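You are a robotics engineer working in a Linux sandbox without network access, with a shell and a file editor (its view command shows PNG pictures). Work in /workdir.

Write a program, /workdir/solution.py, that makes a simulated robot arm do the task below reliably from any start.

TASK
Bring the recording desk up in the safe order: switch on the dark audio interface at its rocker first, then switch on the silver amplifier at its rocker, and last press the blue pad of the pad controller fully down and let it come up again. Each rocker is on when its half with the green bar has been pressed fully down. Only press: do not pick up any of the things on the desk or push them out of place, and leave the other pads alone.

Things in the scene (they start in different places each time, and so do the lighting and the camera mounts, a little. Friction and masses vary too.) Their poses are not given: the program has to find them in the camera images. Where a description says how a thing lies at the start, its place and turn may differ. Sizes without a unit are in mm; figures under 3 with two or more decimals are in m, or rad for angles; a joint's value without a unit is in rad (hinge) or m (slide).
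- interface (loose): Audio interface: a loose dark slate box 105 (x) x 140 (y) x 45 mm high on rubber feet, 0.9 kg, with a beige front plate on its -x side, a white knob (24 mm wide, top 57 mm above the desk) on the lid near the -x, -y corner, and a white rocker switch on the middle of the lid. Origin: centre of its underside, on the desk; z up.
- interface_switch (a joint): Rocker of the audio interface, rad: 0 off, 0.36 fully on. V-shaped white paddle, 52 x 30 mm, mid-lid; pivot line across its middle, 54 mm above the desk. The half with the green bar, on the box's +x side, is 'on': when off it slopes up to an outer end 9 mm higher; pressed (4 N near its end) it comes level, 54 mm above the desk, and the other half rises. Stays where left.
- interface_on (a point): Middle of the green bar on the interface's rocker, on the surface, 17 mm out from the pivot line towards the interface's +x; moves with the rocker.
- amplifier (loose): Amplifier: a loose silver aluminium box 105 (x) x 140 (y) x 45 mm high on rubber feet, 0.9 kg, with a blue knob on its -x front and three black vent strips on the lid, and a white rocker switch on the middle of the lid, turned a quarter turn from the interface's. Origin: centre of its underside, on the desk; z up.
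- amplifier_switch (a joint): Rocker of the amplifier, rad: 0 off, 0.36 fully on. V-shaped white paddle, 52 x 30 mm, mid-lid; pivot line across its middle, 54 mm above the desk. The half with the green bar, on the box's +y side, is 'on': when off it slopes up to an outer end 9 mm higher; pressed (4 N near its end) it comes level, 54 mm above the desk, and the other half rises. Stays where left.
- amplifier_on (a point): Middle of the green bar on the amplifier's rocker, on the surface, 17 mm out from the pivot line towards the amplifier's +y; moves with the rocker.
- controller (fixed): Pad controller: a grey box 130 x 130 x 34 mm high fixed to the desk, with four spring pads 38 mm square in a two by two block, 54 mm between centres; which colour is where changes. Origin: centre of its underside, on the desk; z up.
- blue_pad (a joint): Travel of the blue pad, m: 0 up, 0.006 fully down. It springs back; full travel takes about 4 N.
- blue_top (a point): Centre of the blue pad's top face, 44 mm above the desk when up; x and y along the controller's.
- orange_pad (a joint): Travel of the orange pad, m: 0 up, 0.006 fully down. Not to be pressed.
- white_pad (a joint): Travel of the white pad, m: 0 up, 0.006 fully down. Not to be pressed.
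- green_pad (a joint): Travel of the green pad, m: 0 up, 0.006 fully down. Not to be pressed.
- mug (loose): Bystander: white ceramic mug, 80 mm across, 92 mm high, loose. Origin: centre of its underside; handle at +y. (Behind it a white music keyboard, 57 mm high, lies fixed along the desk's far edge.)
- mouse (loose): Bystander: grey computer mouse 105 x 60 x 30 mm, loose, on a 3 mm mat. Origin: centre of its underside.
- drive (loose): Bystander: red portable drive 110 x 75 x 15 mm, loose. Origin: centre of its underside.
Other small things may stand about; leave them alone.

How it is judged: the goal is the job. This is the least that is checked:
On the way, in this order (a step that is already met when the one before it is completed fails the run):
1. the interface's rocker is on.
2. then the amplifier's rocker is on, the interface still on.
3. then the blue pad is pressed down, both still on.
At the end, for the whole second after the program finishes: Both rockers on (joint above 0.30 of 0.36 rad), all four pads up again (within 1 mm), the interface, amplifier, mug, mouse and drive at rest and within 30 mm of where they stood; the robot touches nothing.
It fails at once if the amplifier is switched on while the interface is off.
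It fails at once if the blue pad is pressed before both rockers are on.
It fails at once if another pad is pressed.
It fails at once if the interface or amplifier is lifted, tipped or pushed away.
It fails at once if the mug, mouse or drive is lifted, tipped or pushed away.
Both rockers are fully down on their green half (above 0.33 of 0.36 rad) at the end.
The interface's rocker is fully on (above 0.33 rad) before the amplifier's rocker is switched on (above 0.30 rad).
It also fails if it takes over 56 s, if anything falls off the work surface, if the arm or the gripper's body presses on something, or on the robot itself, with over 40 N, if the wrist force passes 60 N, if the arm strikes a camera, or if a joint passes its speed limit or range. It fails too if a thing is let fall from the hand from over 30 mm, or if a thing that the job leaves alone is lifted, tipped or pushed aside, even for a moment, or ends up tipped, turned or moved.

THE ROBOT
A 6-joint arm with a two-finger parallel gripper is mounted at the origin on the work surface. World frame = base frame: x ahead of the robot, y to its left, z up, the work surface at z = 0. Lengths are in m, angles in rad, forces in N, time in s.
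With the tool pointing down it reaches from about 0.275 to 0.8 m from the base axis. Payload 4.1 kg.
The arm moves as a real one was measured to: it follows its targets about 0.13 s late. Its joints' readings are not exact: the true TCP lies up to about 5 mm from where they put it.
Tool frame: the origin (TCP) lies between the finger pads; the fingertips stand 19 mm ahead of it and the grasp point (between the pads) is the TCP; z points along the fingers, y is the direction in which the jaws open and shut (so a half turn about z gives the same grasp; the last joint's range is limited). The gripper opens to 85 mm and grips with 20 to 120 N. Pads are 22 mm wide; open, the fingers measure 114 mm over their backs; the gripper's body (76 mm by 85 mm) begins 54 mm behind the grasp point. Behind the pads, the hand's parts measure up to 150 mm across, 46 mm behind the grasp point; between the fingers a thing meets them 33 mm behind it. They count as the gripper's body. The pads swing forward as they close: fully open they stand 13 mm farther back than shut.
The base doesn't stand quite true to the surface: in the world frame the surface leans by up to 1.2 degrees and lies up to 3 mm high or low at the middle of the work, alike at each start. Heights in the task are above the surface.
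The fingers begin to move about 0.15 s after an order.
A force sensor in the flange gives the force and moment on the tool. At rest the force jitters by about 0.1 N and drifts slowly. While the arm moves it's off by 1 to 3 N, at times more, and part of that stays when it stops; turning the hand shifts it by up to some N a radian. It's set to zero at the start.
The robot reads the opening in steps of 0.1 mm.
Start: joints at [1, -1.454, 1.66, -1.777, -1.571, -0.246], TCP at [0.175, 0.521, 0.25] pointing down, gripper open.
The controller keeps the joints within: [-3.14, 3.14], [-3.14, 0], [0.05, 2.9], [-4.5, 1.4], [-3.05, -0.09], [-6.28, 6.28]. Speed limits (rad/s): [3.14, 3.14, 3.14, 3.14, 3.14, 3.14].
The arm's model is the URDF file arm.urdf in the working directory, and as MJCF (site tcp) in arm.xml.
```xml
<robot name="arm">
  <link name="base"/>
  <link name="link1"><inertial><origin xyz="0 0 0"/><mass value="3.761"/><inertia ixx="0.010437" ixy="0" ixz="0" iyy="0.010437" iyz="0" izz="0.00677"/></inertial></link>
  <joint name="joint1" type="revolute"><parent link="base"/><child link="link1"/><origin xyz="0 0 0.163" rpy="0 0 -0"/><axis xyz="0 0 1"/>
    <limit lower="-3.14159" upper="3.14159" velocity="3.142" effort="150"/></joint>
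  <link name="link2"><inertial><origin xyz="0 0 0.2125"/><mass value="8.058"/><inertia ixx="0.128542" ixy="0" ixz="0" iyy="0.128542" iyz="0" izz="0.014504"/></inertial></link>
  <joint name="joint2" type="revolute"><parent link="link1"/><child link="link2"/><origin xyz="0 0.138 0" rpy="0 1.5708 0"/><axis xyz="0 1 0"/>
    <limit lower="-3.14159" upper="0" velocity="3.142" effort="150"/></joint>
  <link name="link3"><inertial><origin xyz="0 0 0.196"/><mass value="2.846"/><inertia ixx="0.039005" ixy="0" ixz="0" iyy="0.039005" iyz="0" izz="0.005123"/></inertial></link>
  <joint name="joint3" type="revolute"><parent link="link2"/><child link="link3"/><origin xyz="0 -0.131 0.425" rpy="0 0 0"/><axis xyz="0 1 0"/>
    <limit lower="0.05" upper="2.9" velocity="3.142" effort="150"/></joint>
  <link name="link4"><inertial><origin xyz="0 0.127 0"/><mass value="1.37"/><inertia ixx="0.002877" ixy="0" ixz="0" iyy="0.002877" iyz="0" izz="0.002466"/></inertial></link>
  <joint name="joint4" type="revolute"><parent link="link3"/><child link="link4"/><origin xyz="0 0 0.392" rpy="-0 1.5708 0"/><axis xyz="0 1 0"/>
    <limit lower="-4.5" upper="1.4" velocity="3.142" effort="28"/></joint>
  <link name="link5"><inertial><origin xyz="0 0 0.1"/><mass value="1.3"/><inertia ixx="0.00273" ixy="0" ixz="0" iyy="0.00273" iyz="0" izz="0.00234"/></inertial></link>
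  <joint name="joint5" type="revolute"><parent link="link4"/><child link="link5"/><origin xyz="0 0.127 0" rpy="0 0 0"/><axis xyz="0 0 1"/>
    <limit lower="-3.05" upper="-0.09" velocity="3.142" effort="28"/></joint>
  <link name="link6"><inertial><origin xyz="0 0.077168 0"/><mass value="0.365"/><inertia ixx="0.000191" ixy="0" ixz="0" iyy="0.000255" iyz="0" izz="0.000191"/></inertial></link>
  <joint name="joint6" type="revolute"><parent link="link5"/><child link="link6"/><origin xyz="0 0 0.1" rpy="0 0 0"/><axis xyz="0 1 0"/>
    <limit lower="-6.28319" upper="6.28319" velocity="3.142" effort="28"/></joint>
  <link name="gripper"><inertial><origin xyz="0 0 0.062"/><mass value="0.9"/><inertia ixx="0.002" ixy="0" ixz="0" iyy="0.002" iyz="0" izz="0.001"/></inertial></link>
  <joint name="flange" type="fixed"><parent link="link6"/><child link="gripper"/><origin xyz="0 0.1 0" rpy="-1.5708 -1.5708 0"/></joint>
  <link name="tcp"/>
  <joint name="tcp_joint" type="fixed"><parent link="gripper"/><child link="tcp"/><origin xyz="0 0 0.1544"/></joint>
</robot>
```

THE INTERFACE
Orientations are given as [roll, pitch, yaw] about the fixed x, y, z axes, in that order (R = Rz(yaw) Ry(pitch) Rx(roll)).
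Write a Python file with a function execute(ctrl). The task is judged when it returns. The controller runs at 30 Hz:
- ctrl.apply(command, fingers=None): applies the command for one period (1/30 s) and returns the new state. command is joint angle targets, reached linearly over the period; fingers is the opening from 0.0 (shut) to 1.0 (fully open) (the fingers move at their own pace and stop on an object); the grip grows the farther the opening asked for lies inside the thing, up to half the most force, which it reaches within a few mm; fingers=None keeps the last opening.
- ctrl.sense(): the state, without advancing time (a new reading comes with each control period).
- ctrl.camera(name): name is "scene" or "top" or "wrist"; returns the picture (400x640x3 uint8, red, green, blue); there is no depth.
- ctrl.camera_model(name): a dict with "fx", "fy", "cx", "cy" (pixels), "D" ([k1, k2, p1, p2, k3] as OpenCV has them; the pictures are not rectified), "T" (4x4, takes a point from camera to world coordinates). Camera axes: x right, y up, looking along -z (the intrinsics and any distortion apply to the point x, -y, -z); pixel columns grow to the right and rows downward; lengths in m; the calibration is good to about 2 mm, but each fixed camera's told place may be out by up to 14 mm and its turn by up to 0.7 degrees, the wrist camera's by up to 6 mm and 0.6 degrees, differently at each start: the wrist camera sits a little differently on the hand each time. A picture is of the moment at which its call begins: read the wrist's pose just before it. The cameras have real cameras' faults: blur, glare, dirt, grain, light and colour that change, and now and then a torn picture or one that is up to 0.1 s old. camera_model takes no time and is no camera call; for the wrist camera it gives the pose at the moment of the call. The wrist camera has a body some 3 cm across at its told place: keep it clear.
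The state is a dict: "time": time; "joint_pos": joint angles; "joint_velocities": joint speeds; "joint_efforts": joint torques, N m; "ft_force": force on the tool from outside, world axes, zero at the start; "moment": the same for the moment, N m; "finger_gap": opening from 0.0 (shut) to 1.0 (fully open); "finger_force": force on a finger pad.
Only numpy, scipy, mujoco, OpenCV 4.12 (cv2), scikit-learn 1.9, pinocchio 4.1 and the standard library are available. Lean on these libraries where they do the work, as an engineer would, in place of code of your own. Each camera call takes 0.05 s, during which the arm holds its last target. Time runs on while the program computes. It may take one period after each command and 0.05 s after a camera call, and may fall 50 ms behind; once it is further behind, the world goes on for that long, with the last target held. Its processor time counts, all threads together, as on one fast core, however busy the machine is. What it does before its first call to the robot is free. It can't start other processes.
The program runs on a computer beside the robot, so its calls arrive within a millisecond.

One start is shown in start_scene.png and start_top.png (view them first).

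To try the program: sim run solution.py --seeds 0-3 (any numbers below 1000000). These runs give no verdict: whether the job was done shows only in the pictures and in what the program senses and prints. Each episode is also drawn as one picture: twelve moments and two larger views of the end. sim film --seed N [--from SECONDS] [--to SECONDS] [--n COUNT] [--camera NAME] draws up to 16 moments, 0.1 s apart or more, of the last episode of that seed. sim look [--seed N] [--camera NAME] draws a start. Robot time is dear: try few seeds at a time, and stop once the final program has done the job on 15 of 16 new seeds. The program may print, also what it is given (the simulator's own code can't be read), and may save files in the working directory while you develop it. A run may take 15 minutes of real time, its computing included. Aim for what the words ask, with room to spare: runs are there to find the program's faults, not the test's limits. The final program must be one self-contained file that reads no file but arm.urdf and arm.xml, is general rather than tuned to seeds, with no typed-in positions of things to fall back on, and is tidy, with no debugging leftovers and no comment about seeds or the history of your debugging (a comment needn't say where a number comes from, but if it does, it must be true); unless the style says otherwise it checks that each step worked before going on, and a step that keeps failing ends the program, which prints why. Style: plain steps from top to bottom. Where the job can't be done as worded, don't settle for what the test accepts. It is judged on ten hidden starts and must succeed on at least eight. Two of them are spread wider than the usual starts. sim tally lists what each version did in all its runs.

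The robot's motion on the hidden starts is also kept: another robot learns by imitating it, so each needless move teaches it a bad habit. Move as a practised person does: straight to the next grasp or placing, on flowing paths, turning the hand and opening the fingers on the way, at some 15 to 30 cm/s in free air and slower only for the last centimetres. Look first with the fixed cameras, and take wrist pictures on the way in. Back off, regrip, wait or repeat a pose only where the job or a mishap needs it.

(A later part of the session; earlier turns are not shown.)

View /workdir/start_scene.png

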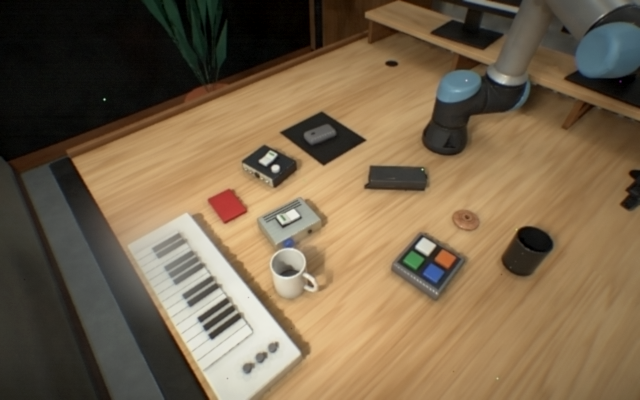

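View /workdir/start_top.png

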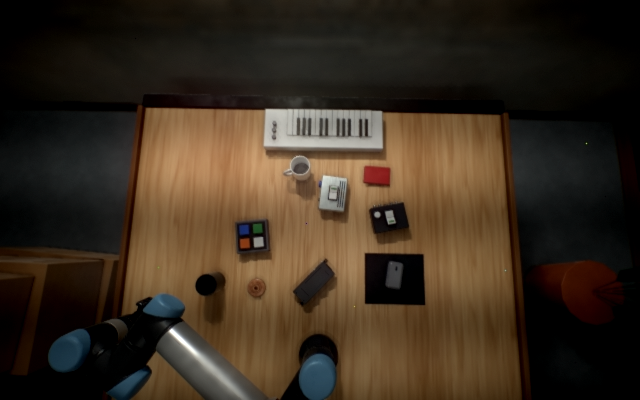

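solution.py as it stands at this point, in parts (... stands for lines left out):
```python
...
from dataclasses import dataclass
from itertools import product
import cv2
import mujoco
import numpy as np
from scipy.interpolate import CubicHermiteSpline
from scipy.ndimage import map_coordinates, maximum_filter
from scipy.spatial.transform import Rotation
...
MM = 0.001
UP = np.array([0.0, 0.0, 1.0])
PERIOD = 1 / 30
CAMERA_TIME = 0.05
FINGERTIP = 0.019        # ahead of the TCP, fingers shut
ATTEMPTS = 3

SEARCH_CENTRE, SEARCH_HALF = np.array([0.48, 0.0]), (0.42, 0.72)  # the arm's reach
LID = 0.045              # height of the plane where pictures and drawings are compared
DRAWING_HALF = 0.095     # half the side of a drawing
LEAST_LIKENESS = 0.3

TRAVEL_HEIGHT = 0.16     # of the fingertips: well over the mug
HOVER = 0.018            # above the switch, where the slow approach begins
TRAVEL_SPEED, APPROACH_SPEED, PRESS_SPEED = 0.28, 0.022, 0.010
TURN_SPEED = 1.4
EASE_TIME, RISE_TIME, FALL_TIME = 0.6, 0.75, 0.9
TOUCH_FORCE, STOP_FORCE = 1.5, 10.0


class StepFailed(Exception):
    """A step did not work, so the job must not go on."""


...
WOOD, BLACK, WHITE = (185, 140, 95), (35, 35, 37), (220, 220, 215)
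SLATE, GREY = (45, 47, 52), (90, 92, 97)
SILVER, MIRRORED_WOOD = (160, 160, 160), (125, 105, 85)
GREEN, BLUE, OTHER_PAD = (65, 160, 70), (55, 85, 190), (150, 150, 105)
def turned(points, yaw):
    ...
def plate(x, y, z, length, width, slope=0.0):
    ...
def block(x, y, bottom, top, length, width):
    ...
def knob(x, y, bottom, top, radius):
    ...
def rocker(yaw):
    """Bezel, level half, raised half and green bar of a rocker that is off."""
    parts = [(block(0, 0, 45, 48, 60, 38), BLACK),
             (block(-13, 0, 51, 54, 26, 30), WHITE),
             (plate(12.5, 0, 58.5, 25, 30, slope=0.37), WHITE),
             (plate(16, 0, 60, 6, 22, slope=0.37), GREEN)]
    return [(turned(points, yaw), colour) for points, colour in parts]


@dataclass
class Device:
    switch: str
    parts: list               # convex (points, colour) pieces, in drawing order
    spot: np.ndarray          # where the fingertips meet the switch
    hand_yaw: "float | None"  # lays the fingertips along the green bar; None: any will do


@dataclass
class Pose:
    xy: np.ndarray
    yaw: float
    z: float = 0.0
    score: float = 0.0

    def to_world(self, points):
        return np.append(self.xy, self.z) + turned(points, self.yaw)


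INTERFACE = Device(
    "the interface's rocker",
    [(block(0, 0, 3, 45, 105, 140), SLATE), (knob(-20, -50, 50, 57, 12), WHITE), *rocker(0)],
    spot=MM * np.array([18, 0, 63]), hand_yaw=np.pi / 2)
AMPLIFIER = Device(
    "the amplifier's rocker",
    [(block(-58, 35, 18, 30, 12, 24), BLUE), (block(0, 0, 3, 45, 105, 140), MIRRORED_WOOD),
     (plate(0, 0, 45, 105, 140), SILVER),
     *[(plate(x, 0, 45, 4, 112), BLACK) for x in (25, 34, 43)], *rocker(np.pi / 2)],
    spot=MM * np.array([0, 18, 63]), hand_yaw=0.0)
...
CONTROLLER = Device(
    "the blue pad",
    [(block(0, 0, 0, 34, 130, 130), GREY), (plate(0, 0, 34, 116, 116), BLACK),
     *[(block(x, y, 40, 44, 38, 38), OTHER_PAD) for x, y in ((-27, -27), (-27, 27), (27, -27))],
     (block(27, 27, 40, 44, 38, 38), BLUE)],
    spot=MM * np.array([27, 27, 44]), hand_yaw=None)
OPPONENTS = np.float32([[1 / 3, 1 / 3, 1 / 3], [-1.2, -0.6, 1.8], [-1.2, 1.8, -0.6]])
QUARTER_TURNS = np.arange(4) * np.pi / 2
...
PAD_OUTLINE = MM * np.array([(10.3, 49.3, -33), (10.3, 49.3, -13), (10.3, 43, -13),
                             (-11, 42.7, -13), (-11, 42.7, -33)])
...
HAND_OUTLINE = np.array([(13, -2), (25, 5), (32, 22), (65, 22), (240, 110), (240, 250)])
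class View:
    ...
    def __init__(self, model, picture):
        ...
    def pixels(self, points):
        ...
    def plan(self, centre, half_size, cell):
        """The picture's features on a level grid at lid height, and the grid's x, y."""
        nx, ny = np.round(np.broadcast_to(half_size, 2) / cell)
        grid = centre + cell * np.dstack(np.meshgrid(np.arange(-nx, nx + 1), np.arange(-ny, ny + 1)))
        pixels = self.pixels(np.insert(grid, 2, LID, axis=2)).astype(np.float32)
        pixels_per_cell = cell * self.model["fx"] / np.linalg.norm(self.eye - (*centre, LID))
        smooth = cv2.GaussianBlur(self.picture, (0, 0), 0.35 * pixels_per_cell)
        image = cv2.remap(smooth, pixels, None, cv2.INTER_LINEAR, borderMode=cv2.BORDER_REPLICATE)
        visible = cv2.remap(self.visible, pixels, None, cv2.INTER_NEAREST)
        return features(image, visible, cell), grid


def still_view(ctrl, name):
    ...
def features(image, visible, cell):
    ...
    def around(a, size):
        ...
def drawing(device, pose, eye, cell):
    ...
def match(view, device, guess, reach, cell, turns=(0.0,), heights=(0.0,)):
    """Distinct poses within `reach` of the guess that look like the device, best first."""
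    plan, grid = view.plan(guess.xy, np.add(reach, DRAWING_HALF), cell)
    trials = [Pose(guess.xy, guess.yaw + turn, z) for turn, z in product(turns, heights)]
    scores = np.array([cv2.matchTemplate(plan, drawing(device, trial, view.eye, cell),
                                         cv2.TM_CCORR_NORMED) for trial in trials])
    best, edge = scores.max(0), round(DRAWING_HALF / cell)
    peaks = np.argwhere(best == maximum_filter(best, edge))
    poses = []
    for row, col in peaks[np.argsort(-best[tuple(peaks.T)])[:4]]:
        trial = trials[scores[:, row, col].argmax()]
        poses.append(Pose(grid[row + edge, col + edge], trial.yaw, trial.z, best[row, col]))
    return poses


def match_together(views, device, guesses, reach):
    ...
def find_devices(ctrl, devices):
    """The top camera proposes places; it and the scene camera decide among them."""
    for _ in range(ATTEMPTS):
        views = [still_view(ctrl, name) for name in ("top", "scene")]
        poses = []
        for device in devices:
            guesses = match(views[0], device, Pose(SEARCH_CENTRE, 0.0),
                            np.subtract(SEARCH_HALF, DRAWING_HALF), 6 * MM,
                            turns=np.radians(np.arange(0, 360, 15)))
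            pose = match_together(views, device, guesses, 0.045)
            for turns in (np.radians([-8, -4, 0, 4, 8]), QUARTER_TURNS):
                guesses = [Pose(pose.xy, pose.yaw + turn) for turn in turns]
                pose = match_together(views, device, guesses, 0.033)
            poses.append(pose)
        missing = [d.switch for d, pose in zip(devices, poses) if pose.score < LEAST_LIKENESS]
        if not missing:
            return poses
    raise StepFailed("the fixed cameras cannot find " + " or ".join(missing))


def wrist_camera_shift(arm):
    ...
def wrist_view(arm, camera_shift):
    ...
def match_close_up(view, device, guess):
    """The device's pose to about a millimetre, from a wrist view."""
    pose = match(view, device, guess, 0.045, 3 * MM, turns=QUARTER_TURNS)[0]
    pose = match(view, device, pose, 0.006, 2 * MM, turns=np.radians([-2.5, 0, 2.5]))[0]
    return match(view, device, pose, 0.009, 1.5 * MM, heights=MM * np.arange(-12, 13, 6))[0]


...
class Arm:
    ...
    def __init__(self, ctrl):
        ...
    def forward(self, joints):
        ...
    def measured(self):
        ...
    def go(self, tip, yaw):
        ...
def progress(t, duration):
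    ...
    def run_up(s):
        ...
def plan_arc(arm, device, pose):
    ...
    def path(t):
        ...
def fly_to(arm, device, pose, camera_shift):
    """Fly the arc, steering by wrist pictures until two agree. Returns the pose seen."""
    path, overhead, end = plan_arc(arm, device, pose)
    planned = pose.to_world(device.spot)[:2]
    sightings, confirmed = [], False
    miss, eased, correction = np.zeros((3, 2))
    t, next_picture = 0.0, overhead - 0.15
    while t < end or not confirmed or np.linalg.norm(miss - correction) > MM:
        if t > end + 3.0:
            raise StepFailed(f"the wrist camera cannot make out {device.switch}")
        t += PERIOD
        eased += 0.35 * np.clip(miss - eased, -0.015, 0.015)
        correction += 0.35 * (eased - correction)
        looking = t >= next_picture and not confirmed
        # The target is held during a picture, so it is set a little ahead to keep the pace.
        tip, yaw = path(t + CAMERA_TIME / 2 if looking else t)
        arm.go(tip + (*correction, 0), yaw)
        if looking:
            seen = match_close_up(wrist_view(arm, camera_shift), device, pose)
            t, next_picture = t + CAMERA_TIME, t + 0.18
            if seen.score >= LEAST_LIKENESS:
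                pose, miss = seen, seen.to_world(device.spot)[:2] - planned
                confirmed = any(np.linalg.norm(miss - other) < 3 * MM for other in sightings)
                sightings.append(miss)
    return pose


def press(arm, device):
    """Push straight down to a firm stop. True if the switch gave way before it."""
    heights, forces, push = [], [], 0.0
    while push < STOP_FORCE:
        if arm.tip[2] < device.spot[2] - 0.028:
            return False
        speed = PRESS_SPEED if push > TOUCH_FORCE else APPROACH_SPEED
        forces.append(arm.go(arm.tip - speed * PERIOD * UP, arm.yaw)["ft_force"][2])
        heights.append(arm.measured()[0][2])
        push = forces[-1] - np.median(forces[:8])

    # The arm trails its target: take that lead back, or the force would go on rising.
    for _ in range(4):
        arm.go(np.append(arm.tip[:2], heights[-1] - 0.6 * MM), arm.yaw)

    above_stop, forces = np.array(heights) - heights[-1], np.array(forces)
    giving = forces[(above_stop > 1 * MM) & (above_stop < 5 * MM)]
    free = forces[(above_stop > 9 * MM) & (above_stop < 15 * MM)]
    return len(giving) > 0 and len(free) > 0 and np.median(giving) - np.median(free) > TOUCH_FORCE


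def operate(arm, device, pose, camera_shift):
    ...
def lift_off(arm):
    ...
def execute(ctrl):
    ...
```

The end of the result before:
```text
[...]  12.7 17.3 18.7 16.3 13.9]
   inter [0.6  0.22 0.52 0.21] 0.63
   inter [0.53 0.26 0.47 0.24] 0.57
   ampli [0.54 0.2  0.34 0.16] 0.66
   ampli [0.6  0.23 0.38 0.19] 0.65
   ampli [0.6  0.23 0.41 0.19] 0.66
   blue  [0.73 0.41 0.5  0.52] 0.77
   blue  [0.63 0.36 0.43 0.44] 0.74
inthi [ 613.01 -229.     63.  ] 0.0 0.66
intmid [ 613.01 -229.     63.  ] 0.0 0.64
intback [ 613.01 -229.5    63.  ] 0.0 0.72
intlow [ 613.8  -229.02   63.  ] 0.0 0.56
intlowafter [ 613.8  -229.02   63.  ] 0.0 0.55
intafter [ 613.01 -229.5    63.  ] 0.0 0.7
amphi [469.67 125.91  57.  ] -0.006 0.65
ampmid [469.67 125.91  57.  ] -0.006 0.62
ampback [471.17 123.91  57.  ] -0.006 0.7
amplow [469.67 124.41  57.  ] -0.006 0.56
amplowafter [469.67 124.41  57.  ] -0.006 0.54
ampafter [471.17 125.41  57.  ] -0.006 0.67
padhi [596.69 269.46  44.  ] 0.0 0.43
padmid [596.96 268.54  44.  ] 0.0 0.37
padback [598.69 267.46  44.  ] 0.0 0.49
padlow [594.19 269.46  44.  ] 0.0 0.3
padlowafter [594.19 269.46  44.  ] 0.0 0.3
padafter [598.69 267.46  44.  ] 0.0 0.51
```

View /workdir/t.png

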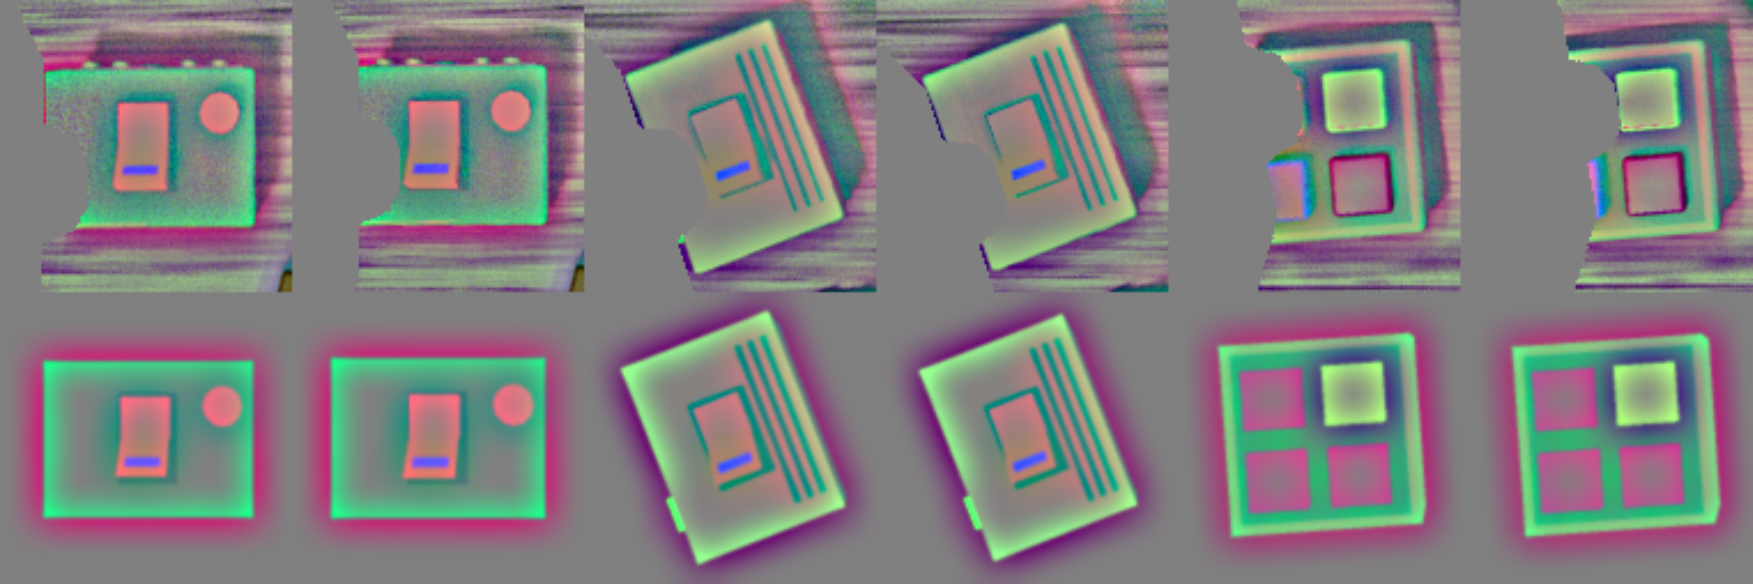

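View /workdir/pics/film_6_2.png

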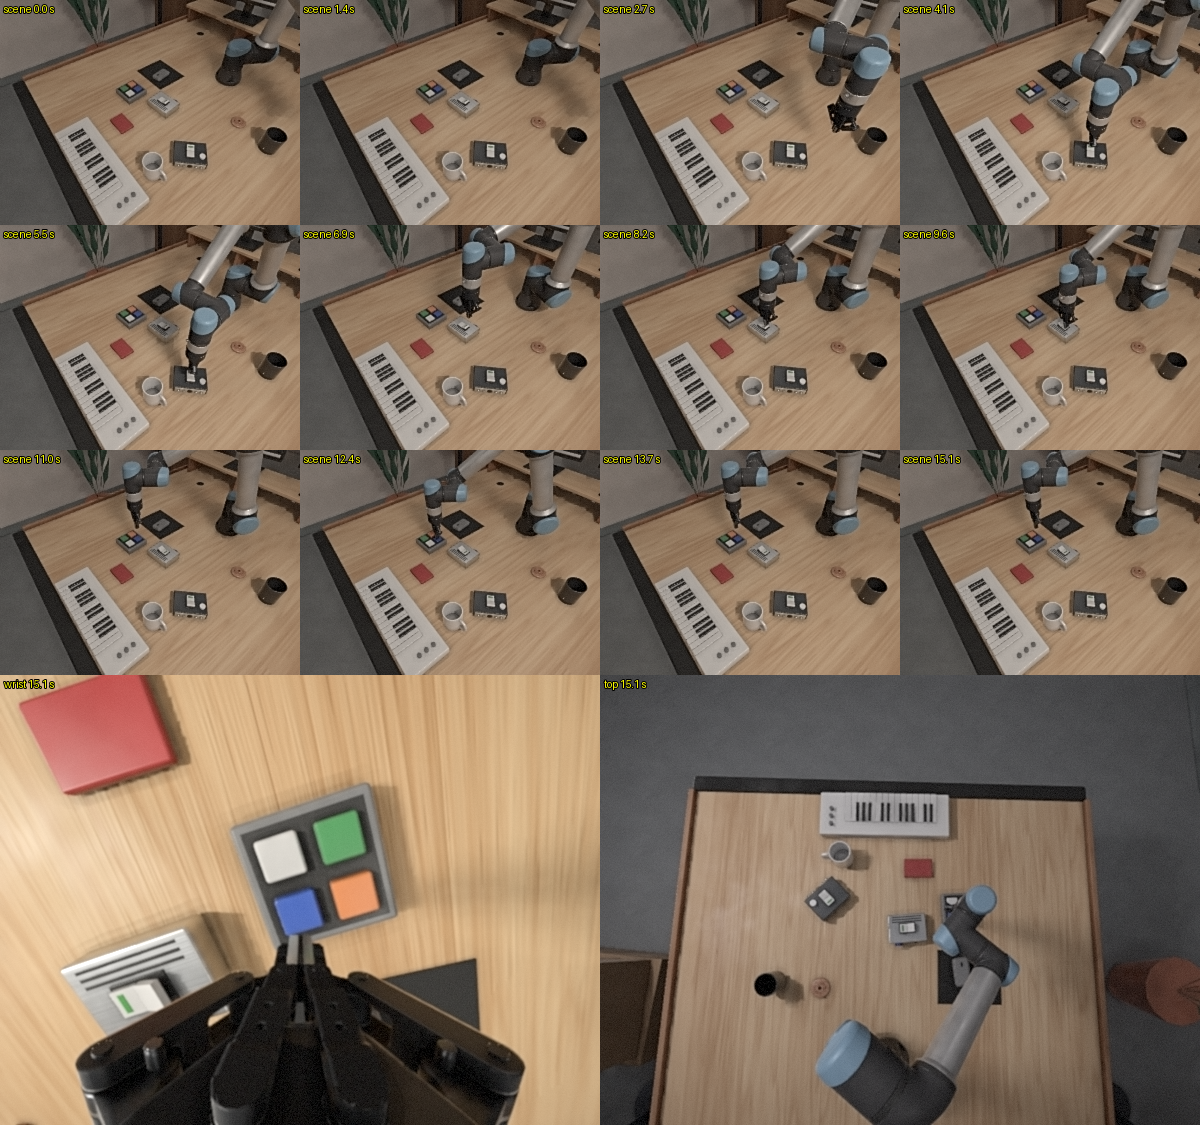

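```bash
cd /workdir; python3 - <<'E'
s=open('solution.py').read()
def r(a,b):
    global s
    assert s.count(a)==1,a
    s=s.replace(a,b)
r("LEAST_LIKENESS = 0.3\n","LEAST_FAR_SCORE, LEAST_NEAR_SCORE = 0.35, 0.3  # correlation of picture and drawing\n")
r("pose.score < LEAST_LIKENESS","pose.score < LEAST_FAR_SCORE")
r("seen.score >= LEAST_LIKENESS","seen.score >= LEAST_NEAR_SCORE")
r("TOUCH_FORCE, STOP_FORCE = 1.5, 10.0","TOUCH_FORCE, STOP_FORCE = 1.1, 10.0")
r('''"""The picture's features on a level grid at lid height, and the grid's x, y."""''','''"""On a level grid at lid height: the picture's features, what is visible, and x, y."""''')
r("return features(image, visible, cell), grid","return features(image, visible, cell), visible, grid")
r("plan, grid = view.plan","plan, visible, grid = view.plan")
r('''    best, edge = scores.max(0), round(DRAWING_HALF / cell)
''','''    edge = round(DRAWING_HALF / cell)
    share_in_view = cv2.blur(visible, (2 * edge + 1,) * 2)[edge:-edge, edge:-edge]
    best = scores.max(0) / np.sqrt(np.maximum(share_in_view, 0.5))
''')
r('''    """The top camera proposes places; it and the scene camera decide among them."""
    for _ in range(ATTEMPTS):''','''    """One fixed camera proposes places, and both decide among them."""
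    for attempt in range(ATTEMPTS):''')
r("match(views[0], device","match(views[attempt % 2], device")
r('''    """The device's pose to about a millimetre, from a wrist view."""
    pose = match(view, device, guess, 0.045, 3 * MM, turns=QUARTER_TURNS)[0]
''','''    """Refine a pose from a wrist view. Only clear evidence changes the way it faces."""
    pose = match(view, device, guess, 0.045, 3 * MM)[0]
    rival = match(view, device, pose, 0.009, 3 * MM, turns=QUARTER_TURNS[1:])[0]
    if rival.score > pose.score + 0.03:
        pose = rival
''')
r("(above_stop < 5 * MM)","(above_stop < 4 * MM)")
r("(above_stop > 9 * MM) & (above_stop < 15 * MM)","(above_stop > 10 * MM) & (above_stop < 16 * MM)")
r("[18, 0, 63]","[17, 0, 63]");r("[0, 18, 63]","[0, 17, 63]")
open('solution.py','w').write(s)
E
cat solution.py hook.py > dev.py
(cat solution.py; cat <<'E'
_p=press;_n=[0]
def press(a,d):
    _n[0]+=1
    if _n[0]==1:
        s=a.tip;o=turned(np.array([-.032,0,0]),_last[0].yaw)
        for i in range(24):a.go(s+o*progress(i/30,.5),a.yaw)
    return _p(a,d)
_f=fly_to;_last=[0]
def fly_to(*a):
    _last[0]=_f(*a);return _last[0]
E
) > fault.py
sim run fault.py --seeds 6; sim run dev.py --seeds 7,29,51,72 | grep -v Pressed; python3 ana.py 4
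```

View /workdir/t.png

```text
seed 6: ran (22.05 s, 0.63 s of it while the program computed)
  peaks (forces smoothed over 0.04 s; joint_speed as a share of its limit): {'wrist_N': 26.33, 'joint_speed': 0.24}
  printed:
    Did not feel the interface's rocker give way and stop.
    Pressed the interface's rocker fully down.
    Pressed the amplifier's rocker fully down.
    Pressed the blue pad fully down.
seed 6 drawn, picture: /workdir/pics/film_7_6.png
1 run
seed 7: ran (16.96 s, 0.68 s of it while the program computed)
  peaks (forces smoothed over 0.04 s; joint_speed as a share of its limit): {'wrist_N': 18.46, 'joint_speed': 0.25}
  printed:
    shift [-2.  -0.7  4.5]
seed 29: ran (15.55 s, 0.6 s of it while the program computed)
  peaks (forces smoothed over 0.04 s; joint_speed as a share of its limit): {'wrist_N': 20.26, 'joint_speed': 0.24}
  printed:
    shift [ 1.3 -2.7  6. ]
seed 51: ran (16.54 s, 0.49 s of it while the program computed)
  peaks (forces smoothed over 0.04 s; joint_speed as a share of its limit): {'wrist_N': 15.2, 'joint_speed': 0.2}
  printed:
    shift [-2.7  0.  -3. ]
seed 72: ran (14.77 s, 0.68 s of it while the program computed)
  peaks (forces smoothed over 0.04 s; joint_speed as a share of its limit): {'wrist_N': 21.43, 'joint_speed': 0.31}
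  printed:
    shift [-5.3 -2.7  7.5]
seed 7 drawn, picture: /workdir/pics/film_11_7.png
seed 29 drawn, picture: /workdir/pics/film_11_29.png
seed 51 drawn, picture: /workdir/pics/film_11_51.png
seed 72 drawn, picture: /workdir/pics/film_11_72.png
4 run
data/r_1799215582180.pkl shift [-5.3 -2.7  7.5] t0 1.16 fixed [0.66, 0.56, 0.64] maxdt 0.083
    inter d [-7.5  0. ] z 0 dyaw 0.0 sc 0.71 cpu 0.041
    inter d [ 0.5 -0.5] z 0 dyaw 2.5 sc 0.67 cpu 0.046
    ampli d [ 5.5 -1.5] z 0 dyaw 0.0 sc 0.77 cpu 0.047
    ampli d [-2.  0.] z 0 dyaw 0.0 sc 0.75 cpu 0.039
    blue  d [-6.  -4.5] z -12 dyaw 0.0 sc 0.71 cpu 0.042
    blue  d [3. 3.] z -6 dyaw 0.0 sc 0.69 cpu 0.058
    blue  d [0.  1.5] z -6 dyaw 0.0 sc 0.71 cpu 0.042
    press True stop 60.1 travel 8.2 give 3.9 drift 0.4 freemax 0.6 peak 19.7 hold 14.1 dur 1.47
    press True stop 61.3 travel 9.2 give 3.7 drift 0.2 freemax 0.7 peak 14.5 hold 8.4 dur 1.50
    press True stop 40.2 travel 6.2 give 2.8 drift 0.1 freemax 1.1 peak 22.0 hold 16.5 dur 1.40
data/r_1799215582755.pkl shift [ 1.3 -2.7  6. ] t0 1.08 fixed [0.71, 0.65, 0.55] maxdt 0.083
    inter d [-6.3  7.8] z 6 dyaw -2.5 sc 0.65 cpu 0.044
    inter d [0.3 0.7] z 6 dyaw 2.5 sc 0.67 cpu 0.039
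    ampli d [-1.5 -4.5] z -6 dyaw 0.0 sc 0.69 cpu 0.044
    ampli d [0. 0.] z -6 dyaw 0.0 sc 0.71 cpu 0.044
    blue  d [ 2.  -4.5] z -12 dyaw 0.0 sc 0.59 cpu 0.040
    blue  d [2.9 0.6] z -6 dyaw -2.5 sc 0.62 cpu 0.047
    press True stop 63.6 travel 8.3 give 3.7 drift 0.3 freemax 0.8 peak 13.7 hold 6.8 dur 1.37
    press True stop 56.0 travel 8.6 give 3.9 drift 0.4 freemax 0.7 peak 22.3 hold 13.8 dur 1.70
    press True stop 39.8 travel 6.6 give 2.8 drift 0.2 freemax 1.0 peak 16.4 hold 12.6 dur 1.43
data/r_1799215584758.pkl shift [-2.7  0.  -3. ] t0 0.97 fixed [0.56, 0.57, 0.6] maxdt 0.083
    inter d [9.  1.5] z 6 dyaw 0.0 sc 0.70 cpu 0.044
    inter d [-0.5  0. ] z 6 dyaw 0.0 sc 0.73 cpu 0.040
    ampli d [ -1.  -12.5] z -6 dyaw 0.0 sc 0.73 cpu 0.043
    ampli d [ 0.  -0.5] z -12 dyaw 0.0 sc 0.68 cpu 0.044
    blue  d [1.5 9.1] z -6 dyaw 2.5 sc 0.68 cpu 0.043
    blue  d [0. 0.] z -6 dyaw 0.0 sc 0.67 cpu 0.047
    press True stop 62.4 travel 9.5 give 3.5 drift 0.4 freemax 0.9 peak 15.0 hold 9.2 dur 1.47
    press True stop 54.8 travel 9.8 give 3.7 drift -0.2 freemax 0.7 peak 16.1 hold 8.8 dur 1.83
    press True stop 43.5 travel 6.5 give 2.7 drift 0.2 freemax 0.6 peak 15.0 hold 10.8 dur 1.27
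data/r_1799215584971.pkl shift [-2.  -0.7  4.5] t0 1.16 fixed [0.6, 0.67, 0.66] maxdt 0.083
    inter d [ 2.3 -2.6] z -6 dyaw -2.5 sc 0.85 cpu 0.046
    inter d [0. 0.] z -6 dyaw 0.0 sc 0.84 cpu 0.045
    ampli d [1. 0.] z -6 dyaw 0.0 sc 0.84 cpu 0.044
    ampli d [0. 0.] z 0 dyaw 0.0 sc 0.83 cpu 0.053
    blue  d [3.5 0. ] z 0 dyaw 0.0 sc 0.79 cpu 0.049
    blue  d [0. 0.] z 0 dyaw 0.0 sc 0.78 cpu 0.044
    press True stop 55.6 travel 8.3 give 3.8 drift 0.4 freemax 0.9 peak 18.0 hold 11.0 dur 1.70
    press True stop 59.5 travel 8.8 give 3.4 drift 0.5 freemax 1.0 peak 16.7 hold 11.2 dur 1.53
    press True stop 44.4 travel 6.4 give 3.2 drift 0.2 freemax 0.6 peak 18.8 hold 13.4 dur 1.23
```

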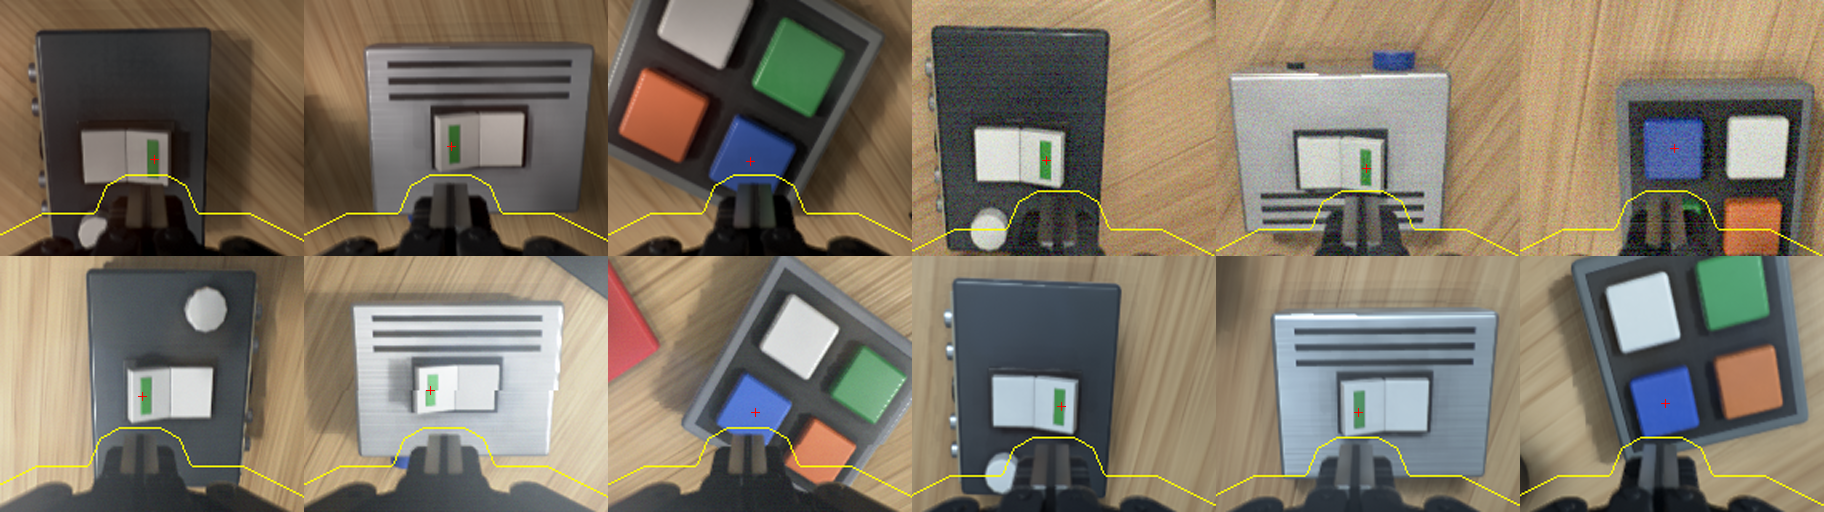

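```bash
cd /workdir; sim run solution.py --seeds 1000-1007 | grep -v -e drawn -e printed | sed 's/(forces.*limit)//' | tr -s ' \n' ' ' | sed 's/seed/\nseed/g'
```

```text

seed 1000: ran (15.94 s, 0.71 s of it while the program computed) peaks : {'wrist_N': 21.55, 'joint_speed': 0.25} Pressed the interface's rocker fully down. Pressed the amplifier's rocker fully down. Pressed the blue pad fully down. 
seed 1001: ran (16.43 s, 0.68 s of it while the program computed) peaks : {'wrist_N': 23.45, 'joint_speed': 0.23} Pressed the interface's rocker fully down. Pressed the amplifier's rocker fully down. Pressed the blue pad fully down. 
seed 1002: ran (18.41 s, 0.66 s of it while the program computed) peaks : {'wrist_N': 15.71, 'joint_speed': 0.25} Pressed the interface's rocker fully down. Pressed the amplifier's rocker fully down. Pressed the blue pad fully down. 
seed 1003: ran (14.97 s, 0.72 s of it while the program computed) peaks : {'wrist_N': 17.71, 'joint_speed': 0.32} Pressed the interface's rocker fully down. Pressed the amplifier's rocker fully down. Pressed the blue pad fully down. 
seed 1004: ran (16.46 s, 0.61 s of it while the program computed) peaks : {'wrist_N': 22.27, 'joint_speed': 0.24} Pressed the interface's rocker fully down. Pressed the amplifier's rocker fully down. Pressed the blue pad fully down. 
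seed 1005: ran (17.29 s, 0.68 s of it while the program computed) peaks : {'wrist_N': 18.72, 'joint_speed': 0.25} Pressed the interface's rocker fully down. Pressed the amplifier's rocker fully down. Pressed the blue pad fully down. 
seed 1006: ran (14.71 s, 0.66 s of it while the program computed) peaks : {'wrist_N': 19.02, 'joint_speed': 0.35} Pressed the interface's rocker fully down. Pressed the amplifier's rocker fully down. Pressed the blue pad fully down. 
seed 1007: ran (15.85 s, 0.53 s of it while the program computed) peaks : {'wrist_N': 21.32, 'joint_speed': 0.29} Pressed the interface's rocker fully down. Pressed the amplifier's rocker fully down. Pressed the blue pad fully down. 8 run
```

```bash
cd /workdir; sim tally; ls pics | grep _10
```

```text
version 1, probe0.py: 1 runs, on seeds 0; peak wrist force 0 N, highest fall 0 mm, largest shift of a thing to be left alone 0 mm
version 2, probe1.py: 1 runs, on seeds 0; peak wrist force 30 N, highest fall 0 mm, largest shift of a thing to be left alone 0 mm
version 3, dev.py: 4 runs, on seeds 0-3; peak wrist force 22 N, highest fall 0 mm, largest shift of a thing to be left alone 0 mm
version 4, fault.py: 1 runs, on seeds 6; peak wrist force 26 N, highest fall 0 mm, largest shift of a thing to be left alone 0 mm
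version 5, dev.py: 4 runs, on seeds 7,29,51,72; peak wrist force 21 N, highest fall 0 mm, largest shift of a thing to be left alone 0 mm
version 6, solution.py as it stands: 8 runs, on seeds 1000-1007; peak wrist force 23 N, highest fall 0 mm, largest shift of a thing to be left alone 0 mm
film_19_1000.png
film_19_1001.png
film_19_1002.png
film_19_1003.png
film_19_1004.png
film_19_1005.png
film_19_1006.png
film_19_1007.png
```

```bash
cd /workdir; sim run solution.py --seeds 1008-1015 | grep -v -e drawn -e printed | sed 's/(forces.*limit)//' | tr -s ' \n' ' ' | sed 's/seed/\nseed/g'; echo; sim tally | tail -1
python3 -c "
import cv2,glob,numpy as np
im=[cv2.imread(glob.glob(f'pics/film_*_{s}.png')[0]) for s in range(1000,1016)]
t=[np.hstack([i[740:1040,130:490],cv2.resize(i[790:990,790:1030],None,fx=1.5,fy=1.5,interpolation=2)]) for i in im]
cv2.imwrite('e1.png',np.vstack([np.hstack(t[i:i+2]) for i in range(0,8,2)]));cv2.imwrite('e2.png',np.vstack([np.hstack(t[i:i+2]) for i in range(8,16,2)]))"
f=$(sim film --seed 1003 --camera wrist --from 3.5 --to 13.5 --n 16 | grep -o '/workdir.*png'); cp $f e3.png
```

View /workdir/e1.png

View /workdir/e2.png

View /workdir/e3.png

```text

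seed 1008: ran (15.98 s, 0.65 s of it while the program computed) peaks : {'wrist_N': 19.65, 'joint_speed': 0.2} Pressed the interface's rocker fully down. Pressed the amplifier's rocker fully down. Pressed the blue pad fully down. 
seed 1009: ran (19.88 s, 0.63 s of it while the program computed) peaks : {'wrist_N': 19.78, 'joint_speed': 0.27} Pressed the interface's rocker fully down. Pressed the amplifier's rocker fully down. Pressed the blue pad fully down. 
seed 1010: ran (16.32 s, 0.67 s of it while the program computed) peaks : {'wrist_N': 22.79, 'joint_speed': 0.28} Pressed the interface's rocker fully down. Pressed the amplifier's rocker fully down. Pressed the blue pad fully down. 
seed 1011: ran (15.4 s, 0.67 s of it while the program computed) peaks : {'wrist_N': 20.61, 'joint_speed': 0.24} Pressed the interface's rocker fully down. Pressed the amplifier's rocker fully down. Pressed the blue pad fully down. 
seed 1012: ran (14.41 s, 0.53 s of it while the program computed) peaks : {'wrist_N': 21.6, 'joint_speed': 0.4} Pressed the interface's rocker fully down. Pressed the amplifier's rocker fully down. Pressed the blue pad fully down. 
seed 1013: ran (15.72 s, 0.64 s of it while the program computed) peaks : {'wrist_N': 18.17, 'joint_speed': 0.21} Pressed the interface's rocker fully down. Pressed the amplifier's rocker fully down. Pressed the blue pad fully down. 
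seed 1014: ran (15.33 s, 0.65 s of it while the program computed) peaks : {'wrist_N': 17.41, 'joint_speed': 0.22} Pressed the interface's rocker fully down. Pressed the amplifier's rocker fully down. Pressed the blue pad fully down. 
seed 1015: ran (16.9 s, 0.55 s of it while the program computed) peaks : {'wrist_N': 24.42, 'joint_speed': 0.25} Pressed the interface's rocker fully down. Pressed the amplifier's rocker fully down. Pressed the blue pad fully down. 8 run 
version 6, solution.py as it stands: 16 runs, on seeds 1000-1015; peak wrist force 24 N, highest fall 0 mm, largest shift of a thing to be left alone 0 mm
```

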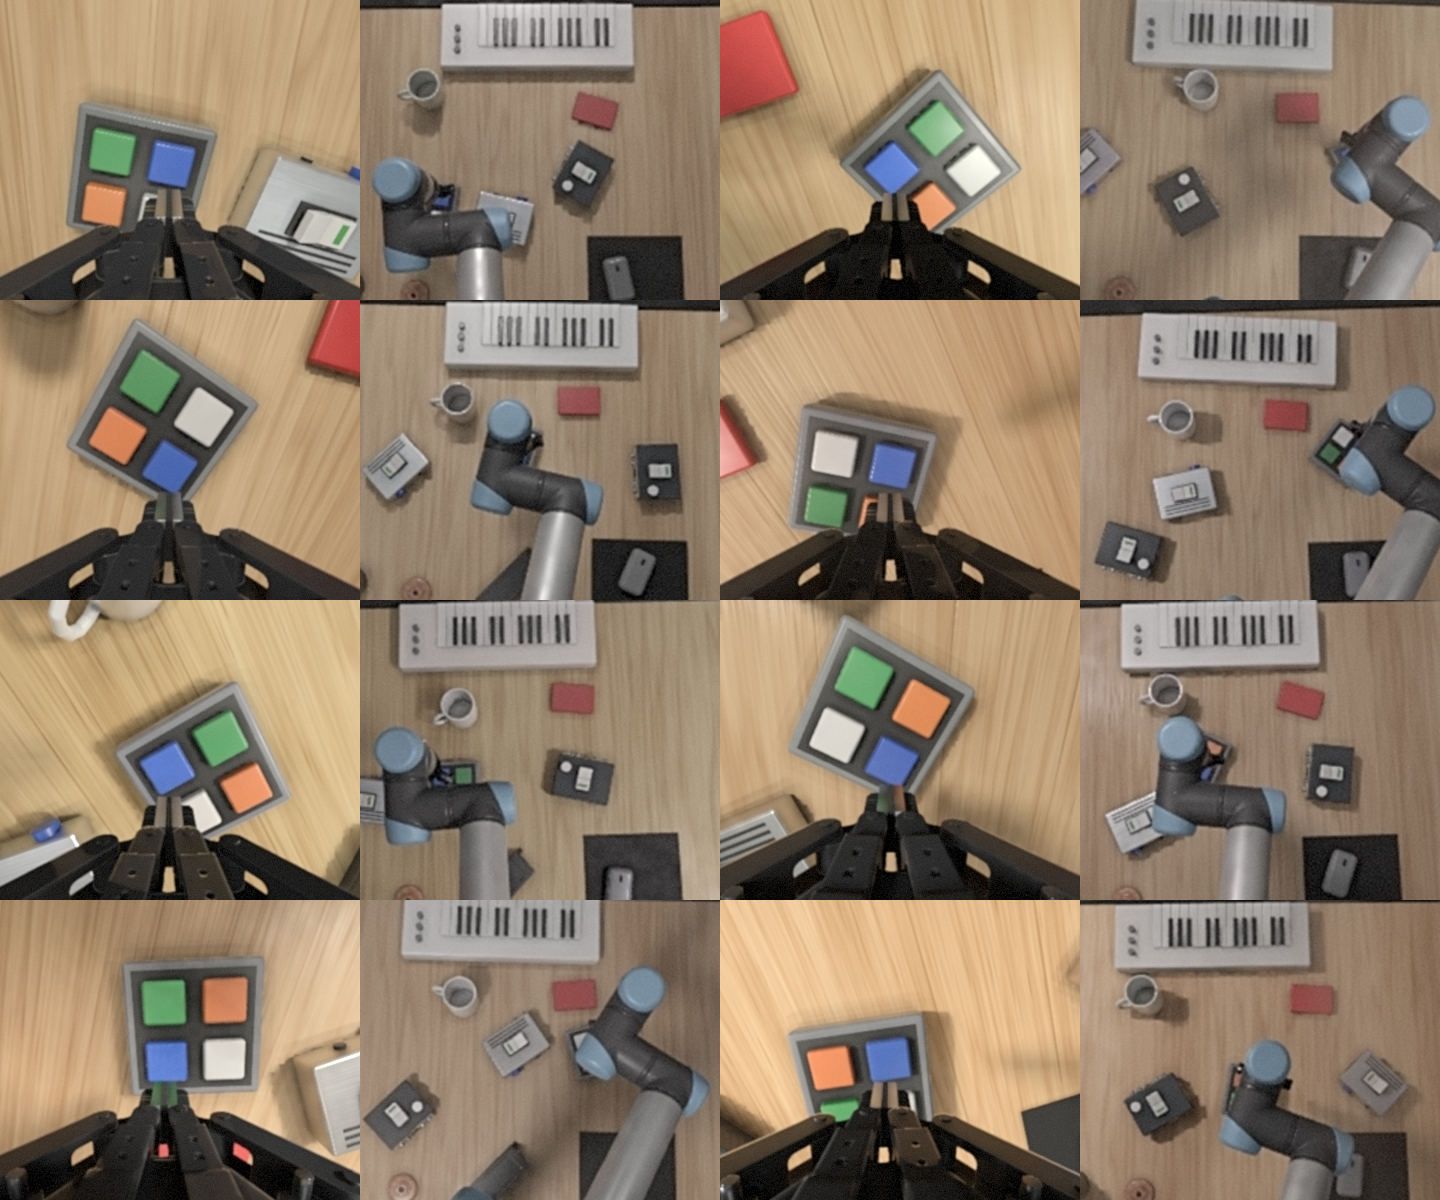

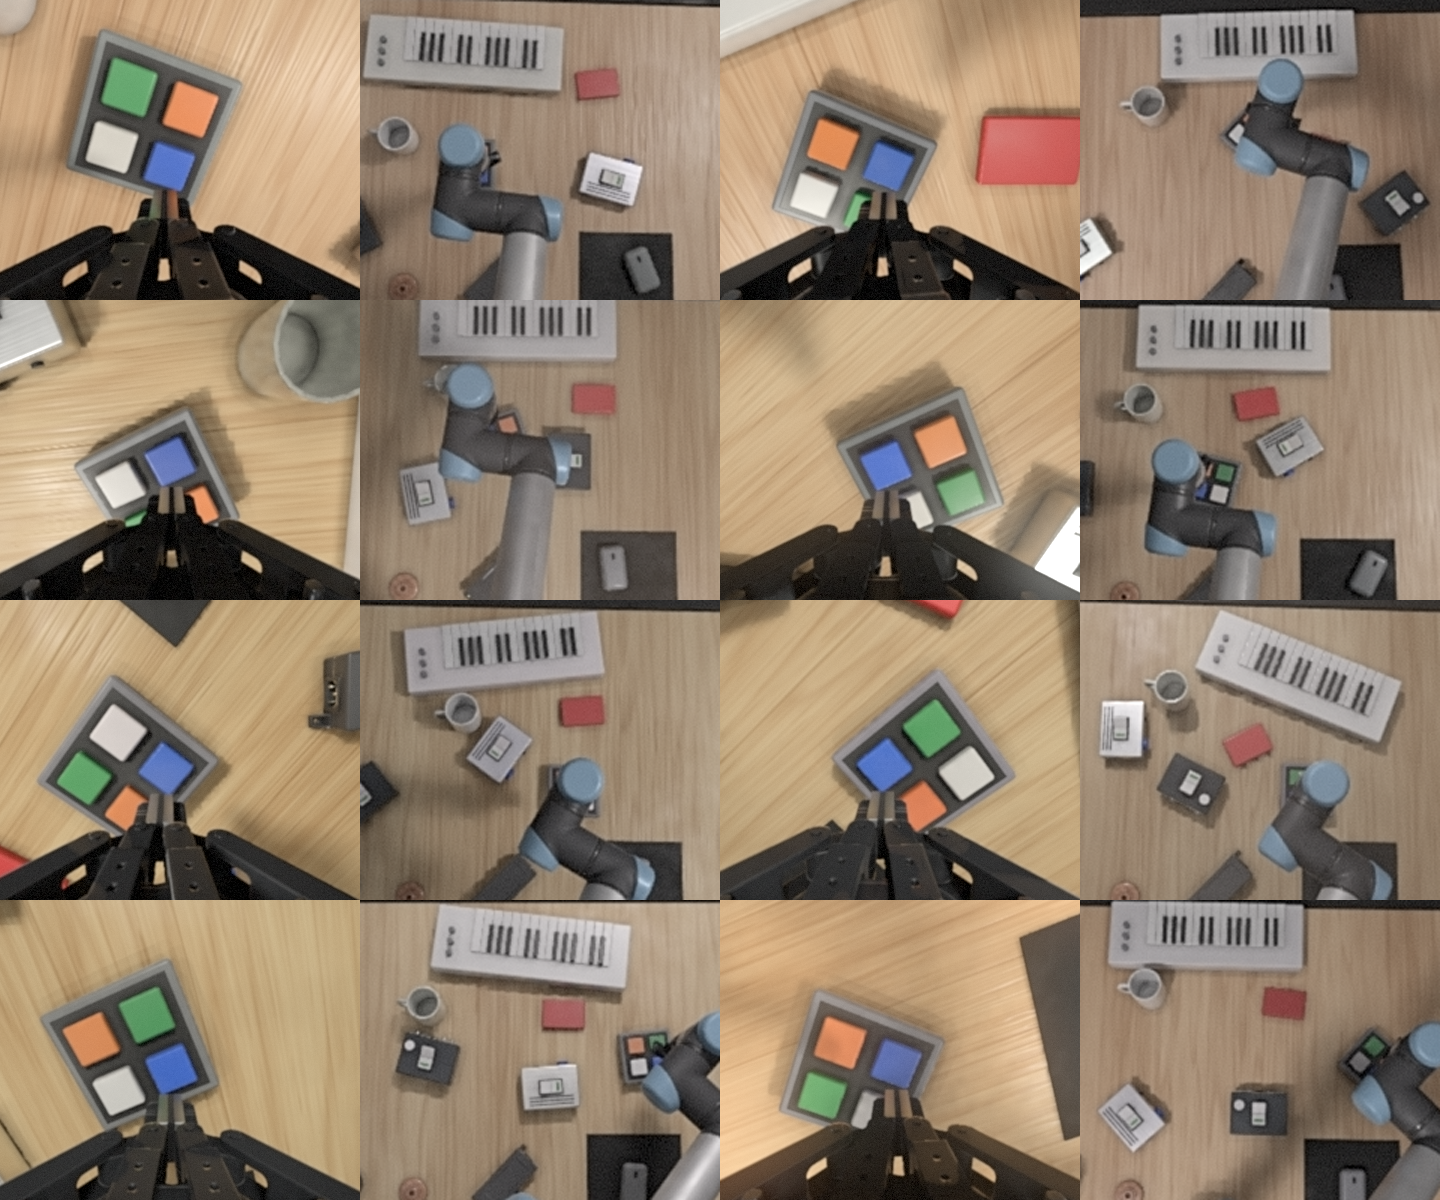

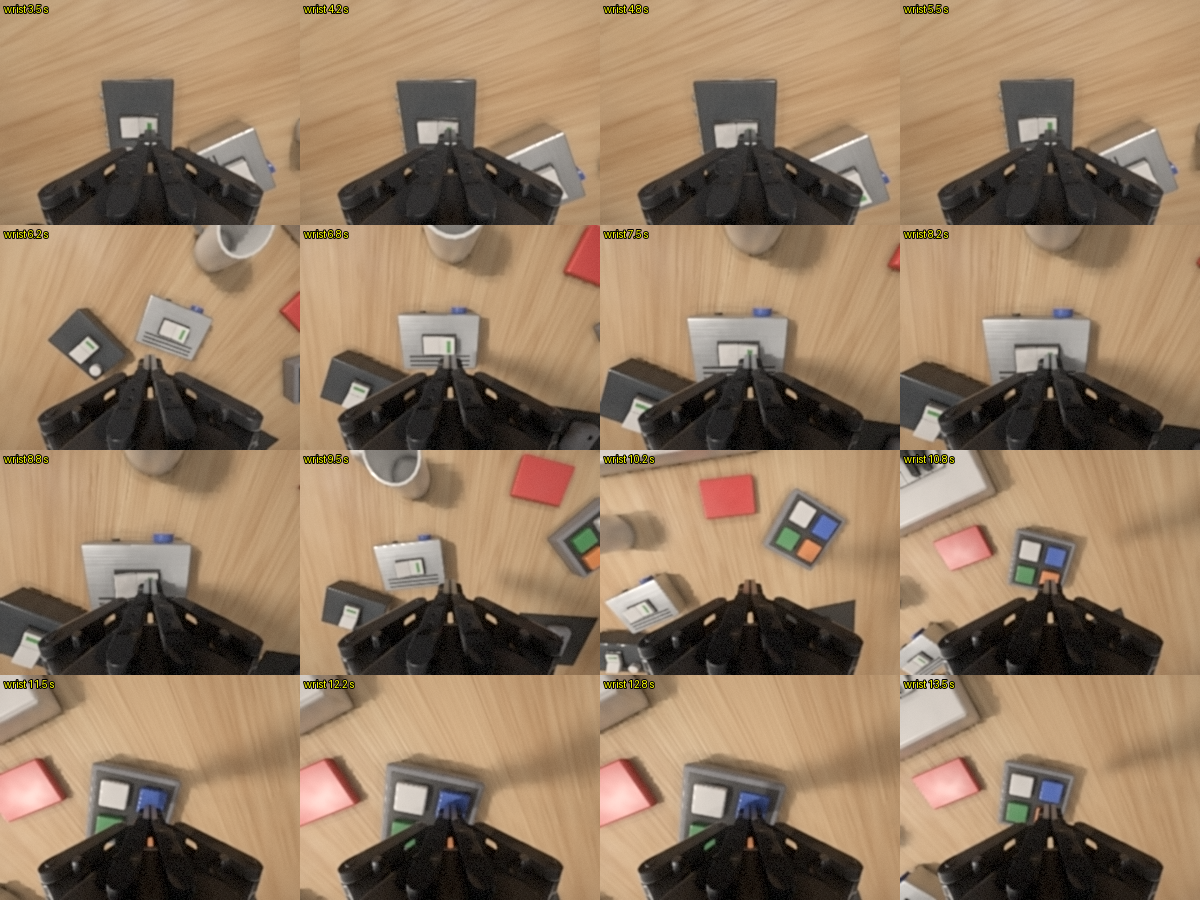

